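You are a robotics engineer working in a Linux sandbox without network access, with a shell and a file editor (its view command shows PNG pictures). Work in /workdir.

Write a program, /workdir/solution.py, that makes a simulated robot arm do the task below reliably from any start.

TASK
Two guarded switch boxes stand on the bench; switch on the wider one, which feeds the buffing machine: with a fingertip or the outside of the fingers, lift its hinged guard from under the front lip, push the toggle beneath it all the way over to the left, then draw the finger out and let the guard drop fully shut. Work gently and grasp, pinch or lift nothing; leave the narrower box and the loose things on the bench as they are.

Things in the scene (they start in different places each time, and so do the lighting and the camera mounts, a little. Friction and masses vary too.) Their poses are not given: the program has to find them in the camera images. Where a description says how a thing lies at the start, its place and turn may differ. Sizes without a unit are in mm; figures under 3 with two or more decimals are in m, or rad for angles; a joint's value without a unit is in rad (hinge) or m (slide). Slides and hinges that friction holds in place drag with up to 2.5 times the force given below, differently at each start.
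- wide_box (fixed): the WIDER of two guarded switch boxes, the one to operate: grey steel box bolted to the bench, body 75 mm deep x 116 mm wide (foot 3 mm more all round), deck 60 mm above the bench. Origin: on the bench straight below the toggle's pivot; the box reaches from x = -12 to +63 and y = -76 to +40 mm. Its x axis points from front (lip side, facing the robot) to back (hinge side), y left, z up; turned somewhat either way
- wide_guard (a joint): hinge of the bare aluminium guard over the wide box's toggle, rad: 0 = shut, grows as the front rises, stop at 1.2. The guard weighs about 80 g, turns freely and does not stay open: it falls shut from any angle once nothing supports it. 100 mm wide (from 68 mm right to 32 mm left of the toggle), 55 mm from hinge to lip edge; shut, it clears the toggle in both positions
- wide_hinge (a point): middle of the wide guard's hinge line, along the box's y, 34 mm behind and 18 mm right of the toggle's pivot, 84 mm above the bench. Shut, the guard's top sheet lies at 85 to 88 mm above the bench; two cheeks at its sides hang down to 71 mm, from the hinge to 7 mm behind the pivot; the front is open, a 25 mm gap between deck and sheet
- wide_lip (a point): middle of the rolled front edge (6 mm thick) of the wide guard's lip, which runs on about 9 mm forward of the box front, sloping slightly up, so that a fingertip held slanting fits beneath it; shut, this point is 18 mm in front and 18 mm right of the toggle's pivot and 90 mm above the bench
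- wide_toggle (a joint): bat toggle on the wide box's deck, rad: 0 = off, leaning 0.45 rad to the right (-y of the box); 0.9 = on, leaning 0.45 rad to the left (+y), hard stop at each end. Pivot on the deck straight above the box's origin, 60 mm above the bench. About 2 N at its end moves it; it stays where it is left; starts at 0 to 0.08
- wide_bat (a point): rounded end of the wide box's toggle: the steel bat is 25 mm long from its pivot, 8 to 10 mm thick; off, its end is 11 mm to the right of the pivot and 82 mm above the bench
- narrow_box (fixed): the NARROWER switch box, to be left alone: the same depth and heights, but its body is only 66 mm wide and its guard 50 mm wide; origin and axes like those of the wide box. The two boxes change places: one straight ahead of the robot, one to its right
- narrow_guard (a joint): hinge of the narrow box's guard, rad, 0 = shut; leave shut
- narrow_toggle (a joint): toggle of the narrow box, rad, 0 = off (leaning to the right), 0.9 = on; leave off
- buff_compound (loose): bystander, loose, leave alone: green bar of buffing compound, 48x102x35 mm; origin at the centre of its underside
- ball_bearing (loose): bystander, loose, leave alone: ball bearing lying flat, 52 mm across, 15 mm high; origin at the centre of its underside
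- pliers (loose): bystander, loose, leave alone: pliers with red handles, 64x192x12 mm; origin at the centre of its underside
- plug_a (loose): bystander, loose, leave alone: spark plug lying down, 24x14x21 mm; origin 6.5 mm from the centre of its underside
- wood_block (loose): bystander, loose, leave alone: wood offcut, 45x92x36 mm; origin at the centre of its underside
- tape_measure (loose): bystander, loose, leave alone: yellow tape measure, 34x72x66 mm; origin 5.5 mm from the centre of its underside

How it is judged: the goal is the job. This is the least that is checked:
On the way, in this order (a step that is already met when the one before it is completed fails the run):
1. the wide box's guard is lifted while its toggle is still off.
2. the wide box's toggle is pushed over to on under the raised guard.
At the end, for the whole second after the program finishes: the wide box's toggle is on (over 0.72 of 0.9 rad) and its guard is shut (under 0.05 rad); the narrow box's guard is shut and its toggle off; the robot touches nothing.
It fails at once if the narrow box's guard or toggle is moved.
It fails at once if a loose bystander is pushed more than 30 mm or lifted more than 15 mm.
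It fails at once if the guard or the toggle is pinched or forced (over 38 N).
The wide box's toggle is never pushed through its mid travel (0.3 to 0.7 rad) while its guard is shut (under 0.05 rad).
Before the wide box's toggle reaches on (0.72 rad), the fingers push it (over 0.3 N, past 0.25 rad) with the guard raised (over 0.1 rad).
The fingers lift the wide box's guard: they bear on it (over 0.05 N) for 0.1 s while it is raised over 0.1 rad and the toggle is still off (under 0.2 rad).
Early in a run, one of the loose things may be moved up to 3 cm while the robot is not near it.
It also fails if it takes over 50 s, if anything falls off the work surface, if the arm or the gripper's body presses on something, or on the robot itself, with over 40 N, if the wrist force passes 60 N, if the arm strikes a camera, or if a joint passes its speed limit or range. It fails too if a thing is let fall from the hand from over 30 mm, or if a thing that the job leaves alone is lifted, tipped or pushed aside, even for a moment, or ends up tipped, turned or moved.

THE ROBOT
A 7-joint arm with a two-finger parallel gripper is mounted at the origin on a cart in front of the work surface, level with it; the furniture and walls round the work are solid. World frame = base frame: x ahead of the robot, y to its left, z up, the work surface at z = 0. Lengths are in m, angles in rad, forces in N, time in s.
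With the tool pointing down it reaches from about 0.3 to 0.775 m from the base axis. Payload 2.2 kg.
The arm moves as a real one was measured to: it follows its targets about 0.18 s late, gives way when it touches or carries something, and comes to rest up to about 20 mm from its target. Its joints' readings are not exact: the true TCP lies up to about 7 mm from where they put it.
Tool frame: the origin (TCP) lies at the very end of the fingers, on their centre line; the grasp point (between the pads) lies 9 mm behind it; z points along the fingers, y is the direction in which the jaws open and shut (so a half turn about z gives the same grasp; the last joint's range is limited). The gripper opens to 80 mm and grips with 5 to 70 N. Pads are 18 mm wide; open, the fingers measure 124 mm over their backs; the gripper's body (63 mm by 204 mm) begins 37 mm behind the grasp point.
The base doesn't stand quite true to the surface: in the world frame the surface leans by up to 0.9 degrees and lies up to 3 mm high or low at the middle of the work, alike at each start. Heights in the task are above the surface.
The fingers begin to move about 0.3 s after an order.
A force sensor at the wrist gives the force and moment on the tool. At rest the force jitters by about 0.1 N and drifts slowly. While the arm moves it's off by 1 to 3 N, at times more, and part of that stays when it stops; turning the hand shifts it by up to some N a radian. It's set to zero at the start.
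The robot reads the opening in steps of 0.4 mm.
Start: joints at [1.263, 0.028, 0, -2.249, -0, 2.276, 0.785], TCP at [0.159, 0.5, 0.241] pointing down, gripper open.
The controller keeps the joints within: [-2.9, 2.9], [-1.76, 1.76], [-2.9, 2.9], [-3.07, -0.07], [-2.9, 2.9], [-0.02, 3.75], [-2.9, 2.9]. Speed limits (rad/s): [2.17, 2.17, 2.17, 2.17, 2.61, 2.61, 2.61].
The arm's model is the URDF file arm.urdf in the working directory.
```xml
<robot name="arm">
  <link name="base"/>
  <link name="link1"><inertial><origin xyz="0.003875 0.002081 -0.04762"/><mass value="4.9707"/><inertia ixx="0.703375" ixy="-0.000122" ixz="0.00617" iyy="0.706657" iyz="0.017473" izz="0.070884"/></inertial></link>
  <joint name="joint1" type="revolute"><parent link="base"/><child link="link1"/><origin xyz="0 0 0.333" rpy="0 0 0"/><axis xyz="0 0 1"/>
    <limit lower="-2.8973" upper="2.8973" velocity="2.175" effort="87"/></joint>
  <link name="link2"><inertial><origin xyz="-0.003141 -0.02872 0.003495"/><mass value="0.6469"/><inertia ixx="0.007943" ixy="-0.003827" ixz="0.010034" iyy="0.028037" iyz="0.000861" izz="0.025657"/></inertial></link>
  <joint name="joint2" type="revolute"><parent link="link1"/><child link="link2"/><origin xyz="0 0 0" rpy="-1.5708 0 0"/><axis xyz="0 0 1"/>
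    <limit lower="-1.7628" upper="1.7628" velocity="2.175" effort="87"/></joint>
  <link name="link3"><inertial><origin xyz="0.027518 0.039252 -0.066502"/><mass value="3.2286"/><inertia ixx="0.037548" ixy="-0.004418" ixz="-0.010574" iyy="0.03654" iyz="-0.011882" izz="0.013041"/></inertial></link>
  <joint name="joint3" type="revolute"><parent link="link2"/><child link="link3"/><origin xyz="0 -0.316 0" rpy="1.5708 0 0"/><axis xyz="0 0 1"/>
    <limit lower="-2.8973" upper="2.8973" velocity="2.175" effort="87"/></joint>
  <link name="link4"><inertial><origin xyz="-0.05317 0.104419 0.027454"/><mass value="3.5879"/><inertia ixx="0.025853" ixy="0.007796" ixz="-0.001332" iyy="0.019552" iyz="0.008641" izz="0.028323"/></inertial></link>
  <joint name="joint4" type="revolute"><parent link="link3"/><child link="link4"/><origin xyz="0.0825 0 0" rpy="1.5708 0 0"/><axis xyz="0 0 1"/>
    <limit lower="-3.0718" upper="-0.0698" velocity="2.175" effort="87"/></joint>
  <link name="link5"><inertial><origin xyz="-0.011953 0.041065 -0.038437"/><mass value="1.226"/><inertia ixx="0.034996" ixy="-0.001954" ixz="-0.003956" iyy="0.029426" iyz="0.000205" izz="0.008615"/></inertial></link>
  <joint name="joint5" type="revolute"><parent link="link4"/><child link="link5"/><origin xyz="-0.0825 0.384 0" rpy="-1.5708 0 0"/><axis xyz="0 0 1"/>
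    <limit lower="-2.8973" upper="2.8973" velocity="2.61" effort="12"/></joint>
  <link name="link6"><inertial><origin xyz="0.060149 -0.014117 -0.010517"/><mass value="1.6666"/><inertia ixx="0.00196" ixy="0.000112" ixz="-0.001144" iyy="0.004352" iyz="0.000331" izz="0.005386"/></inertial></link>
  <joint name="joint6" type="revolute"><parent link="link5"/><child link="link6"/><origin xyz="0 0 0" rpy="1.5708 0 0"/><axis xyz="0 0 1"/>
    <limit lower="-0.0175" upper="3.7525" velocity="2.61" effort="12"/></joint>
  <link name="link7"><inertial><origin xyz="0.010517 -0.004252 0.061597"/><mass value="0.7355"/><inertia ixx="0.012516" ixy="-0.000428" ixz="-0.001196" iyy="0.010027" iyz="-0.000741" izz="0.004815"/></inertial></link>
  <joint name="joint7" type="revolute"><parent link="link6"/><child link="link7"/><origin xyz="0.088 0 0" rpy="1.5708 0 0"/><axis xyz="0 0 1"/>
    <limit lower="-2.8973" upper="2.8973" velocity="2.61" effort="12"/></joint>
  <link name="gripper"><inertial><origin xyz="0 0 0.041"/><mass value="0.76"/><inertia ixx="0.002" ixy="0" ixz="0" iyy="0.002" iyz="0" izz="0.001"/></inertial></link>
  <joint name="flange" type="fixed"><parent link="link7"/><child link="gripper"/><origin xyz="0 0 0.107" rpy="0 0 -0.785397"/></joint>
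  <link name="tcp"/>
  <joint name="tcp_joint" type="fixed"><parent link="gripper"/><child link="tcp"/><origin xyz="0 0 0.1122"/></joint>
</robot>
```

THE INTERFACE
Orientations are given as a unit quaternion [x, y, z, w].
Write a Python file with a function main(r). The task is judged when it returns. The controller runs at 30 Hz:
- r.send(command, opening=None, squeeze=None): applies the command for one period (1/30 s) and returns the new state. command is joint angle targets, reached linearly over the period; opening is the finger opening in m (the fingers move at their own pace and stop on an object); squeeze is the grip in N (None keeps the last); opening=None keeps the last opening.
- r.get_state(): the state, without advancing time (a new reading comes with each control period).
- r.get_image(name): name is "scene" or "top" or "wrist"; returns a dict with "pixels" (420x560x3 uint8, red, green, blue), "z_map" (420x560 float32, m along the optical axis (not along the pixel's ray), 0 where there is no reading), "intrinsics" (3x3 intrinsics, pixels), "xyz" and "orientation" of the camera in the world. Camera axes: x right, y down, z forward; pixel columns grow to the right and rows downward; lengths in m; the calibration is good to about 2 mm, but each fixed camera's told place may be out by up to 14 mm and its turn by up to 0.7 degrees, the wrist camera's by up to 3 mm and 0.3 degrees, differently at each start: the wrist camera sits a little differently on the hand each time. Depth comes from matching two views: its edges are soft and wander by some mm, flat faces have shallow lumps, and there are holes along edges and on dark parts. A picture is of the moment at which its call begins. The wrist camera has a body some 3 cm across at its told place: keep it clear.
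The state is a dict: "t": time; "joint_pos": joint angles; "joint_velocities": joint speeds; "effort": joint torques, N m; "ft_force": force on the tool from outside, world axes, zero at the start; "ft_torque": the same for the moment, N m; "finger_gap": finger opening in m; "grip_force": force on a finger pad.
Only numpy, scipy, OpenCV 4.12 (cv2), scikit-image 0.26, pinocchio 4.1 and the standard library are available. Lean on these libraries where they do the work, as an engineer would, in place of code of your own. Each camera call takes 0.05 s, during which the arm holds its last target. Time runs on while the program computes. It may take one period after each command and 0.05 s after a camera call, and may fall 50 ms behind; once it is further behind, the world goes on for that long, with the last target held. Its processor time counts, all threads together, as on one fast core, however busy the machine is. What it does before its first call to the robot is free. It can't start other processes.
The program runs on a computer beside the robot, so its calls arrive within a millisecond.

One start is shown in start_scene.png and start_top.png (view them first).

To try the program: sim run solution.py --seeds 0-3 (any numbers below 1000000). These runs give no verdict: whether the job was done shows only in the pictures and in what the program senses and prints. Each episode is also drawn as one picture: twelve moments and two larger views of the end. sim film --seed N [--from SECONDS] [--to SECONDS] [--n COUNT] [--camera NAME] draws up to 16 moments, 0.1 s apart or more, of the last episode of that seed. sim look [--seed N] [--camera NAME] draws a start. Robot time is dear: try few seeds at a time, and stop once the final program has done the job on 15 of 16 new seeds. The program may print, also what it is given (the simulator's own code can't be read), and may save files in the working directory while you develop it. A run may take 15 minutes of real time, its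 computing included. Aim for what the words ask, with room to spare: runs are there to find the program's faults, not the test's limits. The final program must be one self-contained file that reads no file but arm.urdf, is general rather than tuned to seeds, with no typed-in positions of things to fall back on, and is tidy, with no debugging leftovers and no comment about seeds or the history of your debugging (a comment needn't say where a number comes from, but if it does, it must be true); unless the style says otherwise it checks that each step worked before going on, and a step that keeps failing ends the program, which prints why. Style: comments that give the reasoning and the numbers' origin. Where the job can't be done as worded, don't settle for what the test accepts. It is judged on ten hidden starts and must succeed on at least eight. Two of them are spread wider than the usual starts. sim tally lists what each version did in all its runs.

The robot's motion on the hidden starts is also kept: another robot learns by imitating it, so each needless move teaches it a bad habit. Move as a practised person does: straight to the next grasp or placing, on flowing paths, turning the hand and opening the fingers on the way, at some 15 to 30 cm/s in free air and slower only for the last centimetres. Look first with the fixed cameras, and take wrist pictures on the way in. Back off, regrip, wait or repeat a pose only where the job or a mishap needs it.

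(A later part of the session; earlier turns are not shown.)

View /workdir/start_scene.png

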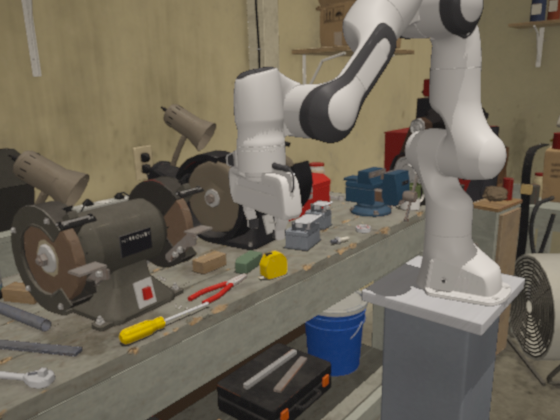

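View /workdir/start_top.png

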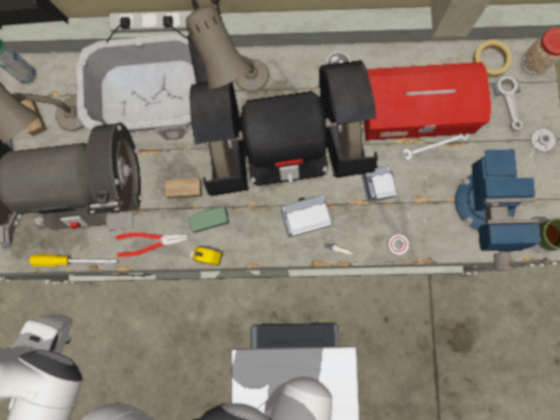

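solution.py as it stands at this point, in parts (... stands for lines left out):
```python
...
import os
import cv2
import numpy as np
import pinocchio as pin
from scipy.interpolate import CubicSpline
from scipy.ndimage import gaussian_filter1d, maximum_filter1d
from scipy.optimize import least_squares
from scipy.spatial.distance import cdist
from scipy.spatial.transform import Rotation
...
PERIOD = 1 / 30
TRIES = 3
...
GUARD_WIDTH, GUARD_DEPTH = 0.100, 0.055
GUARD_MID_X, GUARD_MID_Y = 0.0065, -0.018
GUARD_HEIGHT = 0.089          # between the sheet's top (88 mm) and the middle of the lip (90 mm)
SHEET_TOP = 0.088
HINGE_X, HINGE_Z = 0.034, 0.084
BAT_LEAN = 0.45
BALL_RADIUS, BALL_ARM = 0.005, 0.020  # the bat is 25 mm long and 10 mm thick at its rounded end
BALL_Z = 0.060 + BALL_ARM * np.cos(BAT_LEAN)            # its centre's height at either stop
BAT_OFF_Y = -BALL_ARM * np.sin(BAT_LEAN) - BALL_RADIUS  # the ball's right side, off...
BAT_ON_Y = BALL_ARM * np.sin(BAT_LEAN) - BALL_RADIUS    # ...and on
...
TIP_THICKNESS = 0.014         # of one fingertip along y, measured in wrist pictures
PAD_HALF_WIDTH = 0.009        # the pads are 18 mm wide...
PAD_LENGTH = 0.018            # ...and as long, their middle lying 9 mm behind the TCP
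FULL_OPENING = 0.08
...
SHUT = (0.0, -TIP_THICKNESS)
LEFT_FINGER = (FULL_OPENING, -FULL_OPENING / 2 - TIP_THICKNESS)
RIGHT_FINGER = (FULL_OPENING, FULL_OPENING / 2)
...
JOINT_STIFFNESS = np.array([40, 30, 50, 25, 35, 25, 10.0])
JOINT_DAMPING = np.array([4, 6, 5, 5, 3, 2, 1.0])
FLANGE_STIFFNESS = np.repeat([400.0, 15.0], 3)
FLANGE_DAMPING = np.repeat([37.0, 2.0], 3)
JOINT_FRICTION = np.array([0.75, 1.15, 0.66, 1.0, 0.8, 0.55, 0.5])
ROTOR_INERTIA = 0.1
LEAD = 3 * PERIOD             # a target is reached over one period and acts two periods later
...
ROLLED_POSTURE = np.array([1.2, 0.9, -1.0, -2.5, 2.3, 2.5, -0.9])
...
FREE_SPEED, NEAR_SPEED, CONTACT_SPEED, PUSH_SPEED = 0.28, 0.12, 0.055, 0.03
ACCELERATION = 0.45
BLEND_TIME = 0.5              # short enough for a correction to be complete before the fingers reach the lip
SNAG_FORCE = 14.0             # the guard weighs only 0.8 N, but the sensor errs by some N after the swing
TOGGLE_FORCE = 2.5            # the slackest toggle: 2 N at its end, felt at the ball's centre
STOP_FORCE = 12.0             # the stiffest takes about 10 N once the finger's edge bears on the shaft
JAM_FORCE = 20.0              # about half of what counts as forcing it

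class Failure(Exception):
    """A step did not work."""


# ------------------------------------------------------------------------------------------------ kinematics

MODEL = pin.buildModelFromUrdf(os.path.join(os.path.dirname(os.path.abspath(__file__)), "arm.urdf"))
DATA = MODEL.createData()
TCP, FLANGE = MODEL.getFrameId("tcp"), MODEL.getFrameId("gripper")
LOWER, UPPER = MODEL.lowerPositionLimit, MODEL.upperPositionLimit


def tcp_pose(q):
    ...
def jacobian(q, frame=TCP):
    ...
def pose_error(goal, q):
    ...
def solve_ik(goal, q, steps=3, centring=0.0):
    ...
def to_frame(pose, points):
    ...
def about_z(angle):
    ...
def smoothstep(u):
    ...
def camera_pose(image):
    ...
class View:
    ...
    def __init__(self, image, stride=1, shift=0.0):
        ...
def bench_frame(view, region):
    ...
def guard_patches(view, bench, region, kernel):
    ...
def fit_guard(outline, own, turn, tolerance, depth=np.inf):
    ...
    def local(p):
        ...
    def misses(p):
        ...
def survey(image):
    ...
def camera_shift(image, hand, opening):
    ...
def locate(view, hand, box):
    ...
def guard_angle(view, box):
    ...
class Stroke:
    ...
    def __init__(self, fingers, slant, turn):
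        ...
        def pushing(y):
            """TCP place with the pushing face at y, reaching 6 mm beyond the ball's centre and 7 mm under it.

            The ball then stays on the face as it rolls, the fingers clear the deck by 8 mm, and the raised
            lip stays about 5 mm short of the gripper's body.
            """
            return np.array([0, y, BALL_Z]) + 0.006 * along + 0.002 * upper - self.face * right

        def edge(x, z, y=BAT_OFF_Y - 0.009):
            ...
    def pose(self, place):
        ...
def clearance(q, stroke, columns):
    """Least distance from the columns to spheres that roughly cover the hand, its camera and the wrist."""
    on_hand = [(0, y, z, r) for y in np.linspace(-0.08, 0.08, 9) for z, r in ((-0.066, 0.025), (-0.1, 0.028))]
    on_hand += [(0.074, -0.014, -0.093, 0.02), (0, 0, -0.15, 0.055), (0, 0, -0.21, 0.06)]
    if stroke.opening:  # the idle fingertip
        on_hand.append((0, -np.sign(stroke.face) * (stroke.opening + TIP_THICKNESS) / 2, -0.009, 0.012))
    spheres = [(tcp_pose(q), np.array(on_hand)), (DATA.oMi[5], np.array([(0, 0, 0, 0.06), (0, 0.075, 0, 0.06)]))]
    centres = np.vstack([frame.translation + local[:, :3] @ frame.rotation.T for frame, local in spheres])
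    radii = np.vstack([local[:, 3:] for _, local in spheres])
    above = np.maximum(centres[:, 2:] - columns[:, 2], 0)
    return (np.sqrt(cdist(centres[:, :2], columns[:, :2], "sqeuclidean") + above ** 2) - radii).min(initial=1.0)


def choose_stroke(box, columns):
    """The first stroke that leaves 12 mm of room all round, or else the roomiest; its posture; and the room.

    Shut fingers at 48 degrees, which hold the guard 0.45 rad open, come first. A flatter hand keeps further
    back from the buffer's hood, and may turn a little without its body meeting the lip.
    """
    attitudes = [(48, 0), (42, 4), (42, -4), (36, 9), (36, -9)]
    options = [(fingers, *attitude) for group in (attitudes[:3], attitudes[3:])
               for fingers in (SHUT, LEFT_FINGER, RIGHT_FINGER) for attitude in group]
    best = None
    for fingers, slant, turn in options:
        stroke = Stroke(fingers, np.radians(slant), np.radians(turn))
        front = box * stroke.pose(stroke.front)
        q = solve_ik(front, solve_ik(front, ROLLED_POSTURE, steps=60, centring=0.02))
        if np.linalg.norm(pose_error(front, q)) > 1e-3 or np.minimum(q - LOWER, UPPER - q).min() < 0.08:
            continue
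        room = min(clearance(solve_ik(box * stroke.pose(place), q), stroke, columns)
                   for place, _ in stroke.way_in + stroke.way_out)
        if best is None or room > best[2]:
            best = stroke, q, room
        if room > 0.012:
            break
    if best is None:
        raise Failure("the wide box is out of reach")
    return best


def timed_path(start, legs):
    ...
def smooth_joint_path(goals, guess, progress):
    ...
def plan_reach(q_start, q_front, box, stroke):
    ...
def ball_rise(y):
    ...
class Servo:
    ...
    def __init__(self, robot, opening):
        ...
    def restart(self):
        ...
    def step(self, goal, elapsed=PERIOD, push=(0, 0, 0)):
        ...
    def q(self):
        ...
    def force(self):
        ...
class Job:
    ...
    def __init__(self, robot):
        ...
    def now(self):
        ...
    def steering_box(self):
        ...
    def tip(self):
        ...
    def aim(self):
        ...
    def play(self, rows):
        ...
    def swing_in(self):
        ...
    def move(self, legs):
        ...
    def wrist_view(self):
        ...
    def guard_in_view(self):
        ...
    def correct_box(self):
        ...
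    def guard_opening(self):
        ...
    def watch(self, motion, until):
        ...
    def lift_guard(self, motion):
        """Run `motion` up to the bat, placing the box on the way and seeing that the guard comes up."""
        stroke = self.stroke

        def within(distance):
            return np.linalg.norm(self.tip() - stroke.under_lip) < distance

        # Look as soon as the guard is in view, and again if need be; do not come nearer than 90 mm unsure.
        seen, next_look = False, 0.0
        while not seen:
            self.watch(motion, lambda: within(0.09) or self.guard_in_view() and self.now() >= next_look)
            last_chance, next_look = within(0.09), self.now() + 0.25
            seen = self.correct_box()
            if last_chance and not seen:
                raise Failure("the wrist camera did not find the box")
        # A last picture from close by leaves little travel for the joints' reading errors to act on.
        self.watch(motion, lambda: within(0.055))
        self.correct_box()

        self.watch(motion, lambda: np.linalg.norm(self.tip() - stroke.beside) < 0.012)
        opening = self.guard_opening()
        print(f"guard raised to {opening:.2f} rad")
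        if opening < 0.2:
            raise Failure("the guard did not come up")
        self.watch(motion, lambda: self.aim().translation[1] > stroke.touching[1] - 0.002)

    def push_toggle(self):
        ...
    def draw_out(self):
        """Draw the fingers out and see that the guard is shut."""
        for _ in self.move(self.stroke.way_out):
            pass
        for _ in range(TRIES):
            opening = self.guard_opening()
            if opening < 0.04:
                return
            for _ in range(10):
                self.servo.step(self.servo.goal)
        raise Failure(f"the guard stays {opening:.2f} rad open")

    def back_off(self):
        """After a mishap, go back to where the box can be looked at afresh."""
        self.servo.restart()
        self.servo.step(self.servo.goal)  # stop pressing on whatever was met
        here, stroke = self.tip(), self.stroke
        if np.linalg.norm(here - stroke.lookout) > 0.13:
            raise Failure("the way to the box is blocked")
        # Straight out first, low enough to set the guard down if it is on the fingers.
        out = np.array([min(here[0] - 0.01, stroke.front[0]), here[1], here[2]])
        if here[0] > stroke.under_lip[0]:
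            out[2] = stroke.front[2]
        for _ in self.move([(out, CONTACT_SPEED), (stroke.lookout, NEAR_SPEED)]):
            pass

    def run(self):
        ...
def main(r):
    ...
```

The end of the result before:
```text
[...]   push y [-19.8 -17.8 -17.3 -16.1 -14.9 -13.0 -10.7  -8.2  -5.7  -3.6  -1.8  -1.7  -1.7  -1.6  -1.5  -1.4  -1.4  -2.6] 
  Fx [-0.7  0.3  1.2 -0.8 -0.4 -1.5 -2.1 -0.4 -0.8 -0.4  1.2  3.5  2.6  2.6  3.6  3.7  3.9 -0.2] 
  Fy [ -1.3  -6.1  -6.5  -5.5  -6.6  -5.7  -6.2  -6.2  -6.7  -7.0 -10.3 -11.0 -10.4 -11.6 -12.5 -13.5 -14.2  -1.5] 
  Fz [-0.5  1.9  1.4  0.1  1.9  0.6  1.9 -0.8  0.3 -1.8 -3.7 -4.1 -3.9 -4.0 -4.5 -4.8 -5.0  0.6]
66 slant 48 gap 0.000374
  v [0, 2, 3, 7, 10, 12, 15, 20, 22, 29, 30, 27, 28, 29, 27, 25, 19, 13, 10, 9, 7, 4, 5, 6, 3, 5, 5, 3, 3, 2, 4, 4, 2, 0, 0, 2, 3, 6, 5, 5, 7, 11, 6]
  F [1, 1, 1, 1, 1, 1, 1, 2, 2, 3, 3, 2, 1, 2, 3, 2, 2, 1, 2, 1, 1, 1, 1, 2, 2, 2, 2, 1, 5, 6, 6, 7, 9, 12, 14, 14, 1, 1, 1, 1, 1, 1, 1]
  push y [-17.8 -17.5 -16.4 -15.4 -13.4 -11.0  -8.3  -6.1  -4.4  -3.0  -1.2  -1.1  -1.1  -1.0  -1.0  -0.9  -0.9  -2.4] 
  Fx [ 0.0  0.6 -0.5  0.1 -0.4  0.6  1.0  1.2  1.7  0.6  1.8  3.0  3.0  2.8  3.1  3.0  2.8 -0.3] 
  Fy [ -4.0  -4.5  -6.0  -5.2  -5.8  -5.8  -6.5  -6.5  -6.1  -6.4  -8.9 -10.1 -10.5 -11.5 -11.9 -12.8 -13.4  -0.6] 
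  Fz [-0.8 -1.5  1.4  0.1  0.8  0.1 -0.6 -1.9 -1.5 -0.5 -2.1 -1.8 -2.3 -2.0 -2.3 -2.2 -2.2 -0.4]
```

```bash
cd /workdir; python3 - <<'E'
s=open('solution.py').read()
def rep(a,b):
    global s
    assert s.count(a)==1,a
    s=s.replace(a,b)
rep('import os\n\n','');rep('os.path.join(os.path.dirname(os.path.abspath(__file__)), "arm.urdf")','"arm.urdf"')
rep('''reaching 6 mm beyond the ball's centre and 7 mm under it.

            The ball then stays on the face as it rolls, the fingers clear the deck by 8 mm, and the raised
            lip stays about 5 mm short of the gripper's body.''','''its end 6 mm and its lower edge 7 mm past the ball's centre.

            The ball then stays on the face as it rolls, the fingers clear the deck by 9 mm, and the raised
            lip stays a few mm short of the gripper's body.''')
rep('''    on_hand = [(0, y, z, r) for y''','''    # Rows of (x, y, z, radius). The body is 204 mm long and begins 46 mm behind the TCP; the camera is at its
    # told place; the sizes of the wrist's housings are estimates.
    on_hand = [(0, y, z, r) for y''')
rep('''    Shut fingers at 48 degrees, which hold the guard 0.45 rad open, come first. A flatter hand keeps further
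    back from the buffer's hood, and may turn a little without its body meeting the lip.
''','''    Shut fingers at 48 degrees come first: they hold the guard over 0.4 rad open, and any steeper would bring
    the gripper's body onto the lip. A flatter hand lifts the guard less, but keeps further back from the
    buffer's hood, and may turn a little without its body meeting the lip.
''')
rep("    attitudes = [(48, 0), (42, 4), (42, -4), (36, 9), (36, -9)]\n","    attitudes = [(48, 0), (42, 4), (42, -4), (36, 9), (36, -9)]  # slant and turn, in degrees\n")
rep("        if opening < 0.2:\n","        if opening < 0.2:  # even the flattest stroke holds it over 0.3 rad open here\n")
rep("            if opening < 0.04:\n","            if opening < 0.04:  # shut is under 0.05 rad; the picture is good to about 0.01\n")
rep("        if np.linalg.norm(here - stroke.lookout) > 0.13:\n","        if np.linalg.norm(here - stroke.lookout) > 0.13:  # still swinging in: no safe way round is known\n")
open('solution.py','w').write(s)
E
awk 'length>120' solution.py; python3 -m pyflakes solution.py 2>/dev/null; rm -f trial.py; sim run solution.py --seeds 1000-1007
```

```text
seed 1000: ran (10.11 s, 0.21 s of it while the program computed)
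  peaks (forces smoothed over 0.04 s; joint_speed as a share of its limit): {'wrist_N': 14.11, 'joint_speed': 0.66}
  printed:
    wide box at [ 0.508 -0.269], 53 mm of room for the hand
    guard raised to 0.40 rad
    push ended with 12.0 N, -1.5 mm from where the stop should be
    done: the toggle is at its stop and the guard is shut
seed 1001: ran (8.88 s, 0.18 s of it while the program computed)
  peaks (forces smoothed over 0.04 s; joint_speed as a share of its limit): {'wrist_N': 13.42, 'joint_speed': 0.61}
  printed:
    wide box at [ 0.461 -0.037], 53 mm of room for the hand
    guard raised to 0.44 rad
    push ended with 12.4 N, -1.0 mm from where the stop should be
    done: the toggle is at its stop and the guard is shut
seed 1002: ran (9.52 s, 0.15 s of it while the program computed)
  peaks (forces smoothed over 0.04 s; joint_speed as a share of its limit): {'wrist_N': 13.31, 'joint_speed': 0.57}
  printed:
    wide box at [ 0.478 -0.221], 69 mm of room for the hand
    guard raised to 0.44 rad
    push ended with 12.2 N, -0.2 mm from where the stop should be
    done: the toggle is at its stop and the guard is shut
seed 1003: ran (8.92 s, 0.15 s of it while the program computed)
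  peaks (forces smoothed over 0.04 s; joint_speed as a share of its limit): {'wrist_N': 12.81, 'joint_speed': 0.58}
  printed:
    wide box at [ 0.482 -0.06 ], 18 mm of room for the hand
    guard raised to 0.43 rad
    push ended with 12.3 N, -1.6 mm from where the stop should be
    done: the toggle is at its stop and the guard is shut
seed 1004: ran (9.14 s, 0.11 s of it while the program computed)
  peaks (forces smoothed over 0.04 s; joint_speed as a share of its limit): {'wrist_N': 14.35, 'joint_speed': 0.73}
  printed:
    wide box at [ 0.44  -0.093], 83 mm of room for the hand
    guard raised to 0.44 rad
    push ended with 12.9 N, +0.2 mm from where the stop should be
    done: the toggle is at its stop and the guard is shut
seed 1005: ran (8.77 s, 0.1 s of it while the program computed)
  peaks (forces smoothed over 0.04 s; joint_speed as a share of its limit): {'wrist_N': 14.93, 'joint_speed': 0.65}
  printed:
    wide box at [ 0.469 -0.014], 63 mm of room for the hand
    guard raised to 0.42 rad
    push ended with 12.4 N, -0.5 mm from where the stop should be
    done: the toggle is at its stop and the guard is shut
seed 1006: ran (9.93 s, 0.17 s of it while the program computed)
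  peaks (forces smoothed over 0.04 s; joint_speed as a share of its limit): {'wrist_N': 13.51, 'joint_speed': 0.49}
  printed:
    wide box at [ 0.581 -0.273], 13 mm of room for the hand
    guard raised to 0.38 rad
    push ended with 12.4 N, -0.3 mm from where the stop should be
    done: the toggle is at its stop and the guard is shut
seed 1007: ran (9.76 s, 0.16 s of it while the program computed)
  peaks (forces smoothed over 0.04 s; joint_speed as a share of its limit): {'wrist_N': 14.25, 'joint_speed': 0.45}
  printed:
    wide box at [ 0.539 -0.308], 33 mm of room for the hand
    guard raised to 0.40 rad
    push ended with 12.3 N, -0.4 mm from where the stop should be
    done: the toggle is at its stop and the guard is shut
seed 1000 drawn, picture: /workdir/pics/film_38_1000.png
seed 1001 drawn, picture: /workdir/pics/film_38_1001.png
seed 1002 drawn, picture: /workdir/pics/film_38_1002.png
seed 1003 drawn, picture: /workdir/pics/film_38_1003.png
seed 1004 drawn, picture: /workdir/pics/film_38_1004.png
seed 1005 drawn, picture: /workdir/pics/film_38_1005.png
seed 1006 drawn, picture: /workdir/pics/film_38_1006.png
seed 1007 drawn, picture: /workdir/pics/film_38_1007.png
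8 run
```

```bash
cd /workdir; sim run solution.py --seeds 1008-1015 | grep -v drawn; python3 -c "
import cv2,numpy as np,glob
for n,R in (('a',range(1000,1008)),('b',range(1008,1016))):
    o=[]
    for s in R:
        a=cv2.imread(glob.glob(f'pics/film_*_{s}.png')[0]);t=np.hstack([cv2.resize(a[675:,:600],(400,300)),cv2.resize(a[800:1025,720:1170],(600,300))]);cv2.putText(t,str(s),(5,25),0,.8,(0,255,255),2);o.append(t)
    cv2.imwrite(f'pics/end_{n}.png',np.vstack([np.hstack(o[i:i+2]) for i in range(0,8,2)]))"
```

View /workdir/pics/end_a.png

View /workdir/pics/end_b.png

```text
seed 1008: ran (9.93 s, 0.23 s of it while the program computed)
  peaks (forces smoothed over 0.04 s; joint_speed as a share of its limit): {'wrist_N': 14.48, 'joint_speed': 0.5}
  printed:
    wide box at [ 0.611 -0.234], 14 mm of room for the hand
    guard raised to 0.33 rad
    push ended with 12.1 N, -1.0 mm from where the stop should be
    done: the toggle is at its stop and the guard is shut
seed 1009: ran (9.45 s, 0.15 s of it while the program computed)
  peaks (forces smoothed over 0.04 s; joint_speed as a share of its limit): {'wrist_N': 13.31, 'joint_speed': 0.66}
  printed:
    wide box at [ 0.466 -0.093], 44 mm of room for the hand
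    guard raised to 0.41 rad
    push ended with 12.1 N, -1.2 mm from where the stop should be
    done: the toggle is at its stop and the guard is shut
seed 1010: ran (9.72 s, 0.19 s of it while the program computed)
  peaks (forces smoothed over 0.04 s; joint_speed as a share of its limit): {'wrist_N': 14.77, 'joint_speed': 0.49}
  printed:
    wide box at [ 0.574 -0.244], 15 mm of room for the hand
    guard raised to 0.40 rad
    push ended with 12.3 N, -1.1 mm from where the stop should be
    done: the toggle is at its stop and the guard is shut
seed 1011: ran (9.83 s, 0.2 s of it while the program computed)
  peaks (forces smoothed over 0.04 s; joint_speed as a share of its limit): {'wrist_N': 13.66, 'joint_speed': 0.67}
  printed:
    wide box at [ 0.553 -0.205], 16 mm of room for the hand
    guard raised to 0.39 rad
    push ended with 12.2 N, -1.9 mm from where the stop should be
    done: the toggle is at its stop and the guard is shut
seed 1012: ran (8.83 s, 0.13 s of it while the program computed)
  peaks (forces smoothed over 0.04 s; joint_speed as a share of its limit): {'wrist_N': 13.66, 'joint_speed': 0.7}
  printed:
    wide box at [ 0.458 -0.05 ], 107 mm of room for the hand
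    guard raised to 0.43 rad
    push ended with 12.3 N, -0.7 mm from where the stop should be
    done: the toggle is at its stop and the guard is shut
seed 1013: ran (9.17 s, 0.14 s of it while the program computed)
  peaks (forces smoothed over 0.04 s; joint_speed as a share of its limit): {'wrist_N': 14.69, 'joint_speed': 0.67}
  printed:
    wide box at [0.454 0.048], 24 mm of room for the hand
    guard raised to 0.42 rad
    push ended with 12.5 N, -1.0 mm from where the stop should be
    done: the toggle is at its stop and the guard is shut
seed 1014: ran (9.59 s, 0.16 s of it while the program computed)
  peaks (forces smoothed over 0.04 s; joint_speed as a share of its limit): {'wrist_N': 14.35, 'joint_speed': 0.45}
  printed:
    wide box at [ 0.492 -0.233], 39 mm of room for the hand
    guard raised to 0.42 rad
    push ended with 12.1 N, -2.0 mm from where the stop should be
    done: the toggle is at its stop and the guard is shut
seed 1015: ran (10.06 s, 0.19 s of it while the program computed)
  peaks (forces smoothed over 0.04 s; joint_speed as a share of its limit): {'wrist_N': 13.91, 'joint_speed': 0.67}
  printed:
    wide box at [ 0.529 -0.268], 14 mm of room for the hand
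    guard raised to 0.40 rad
    push ended with 12.6 N, -1.7 mm from where the stop should be
    done: the toggle is at its stop and the guard is shut
8 run
```

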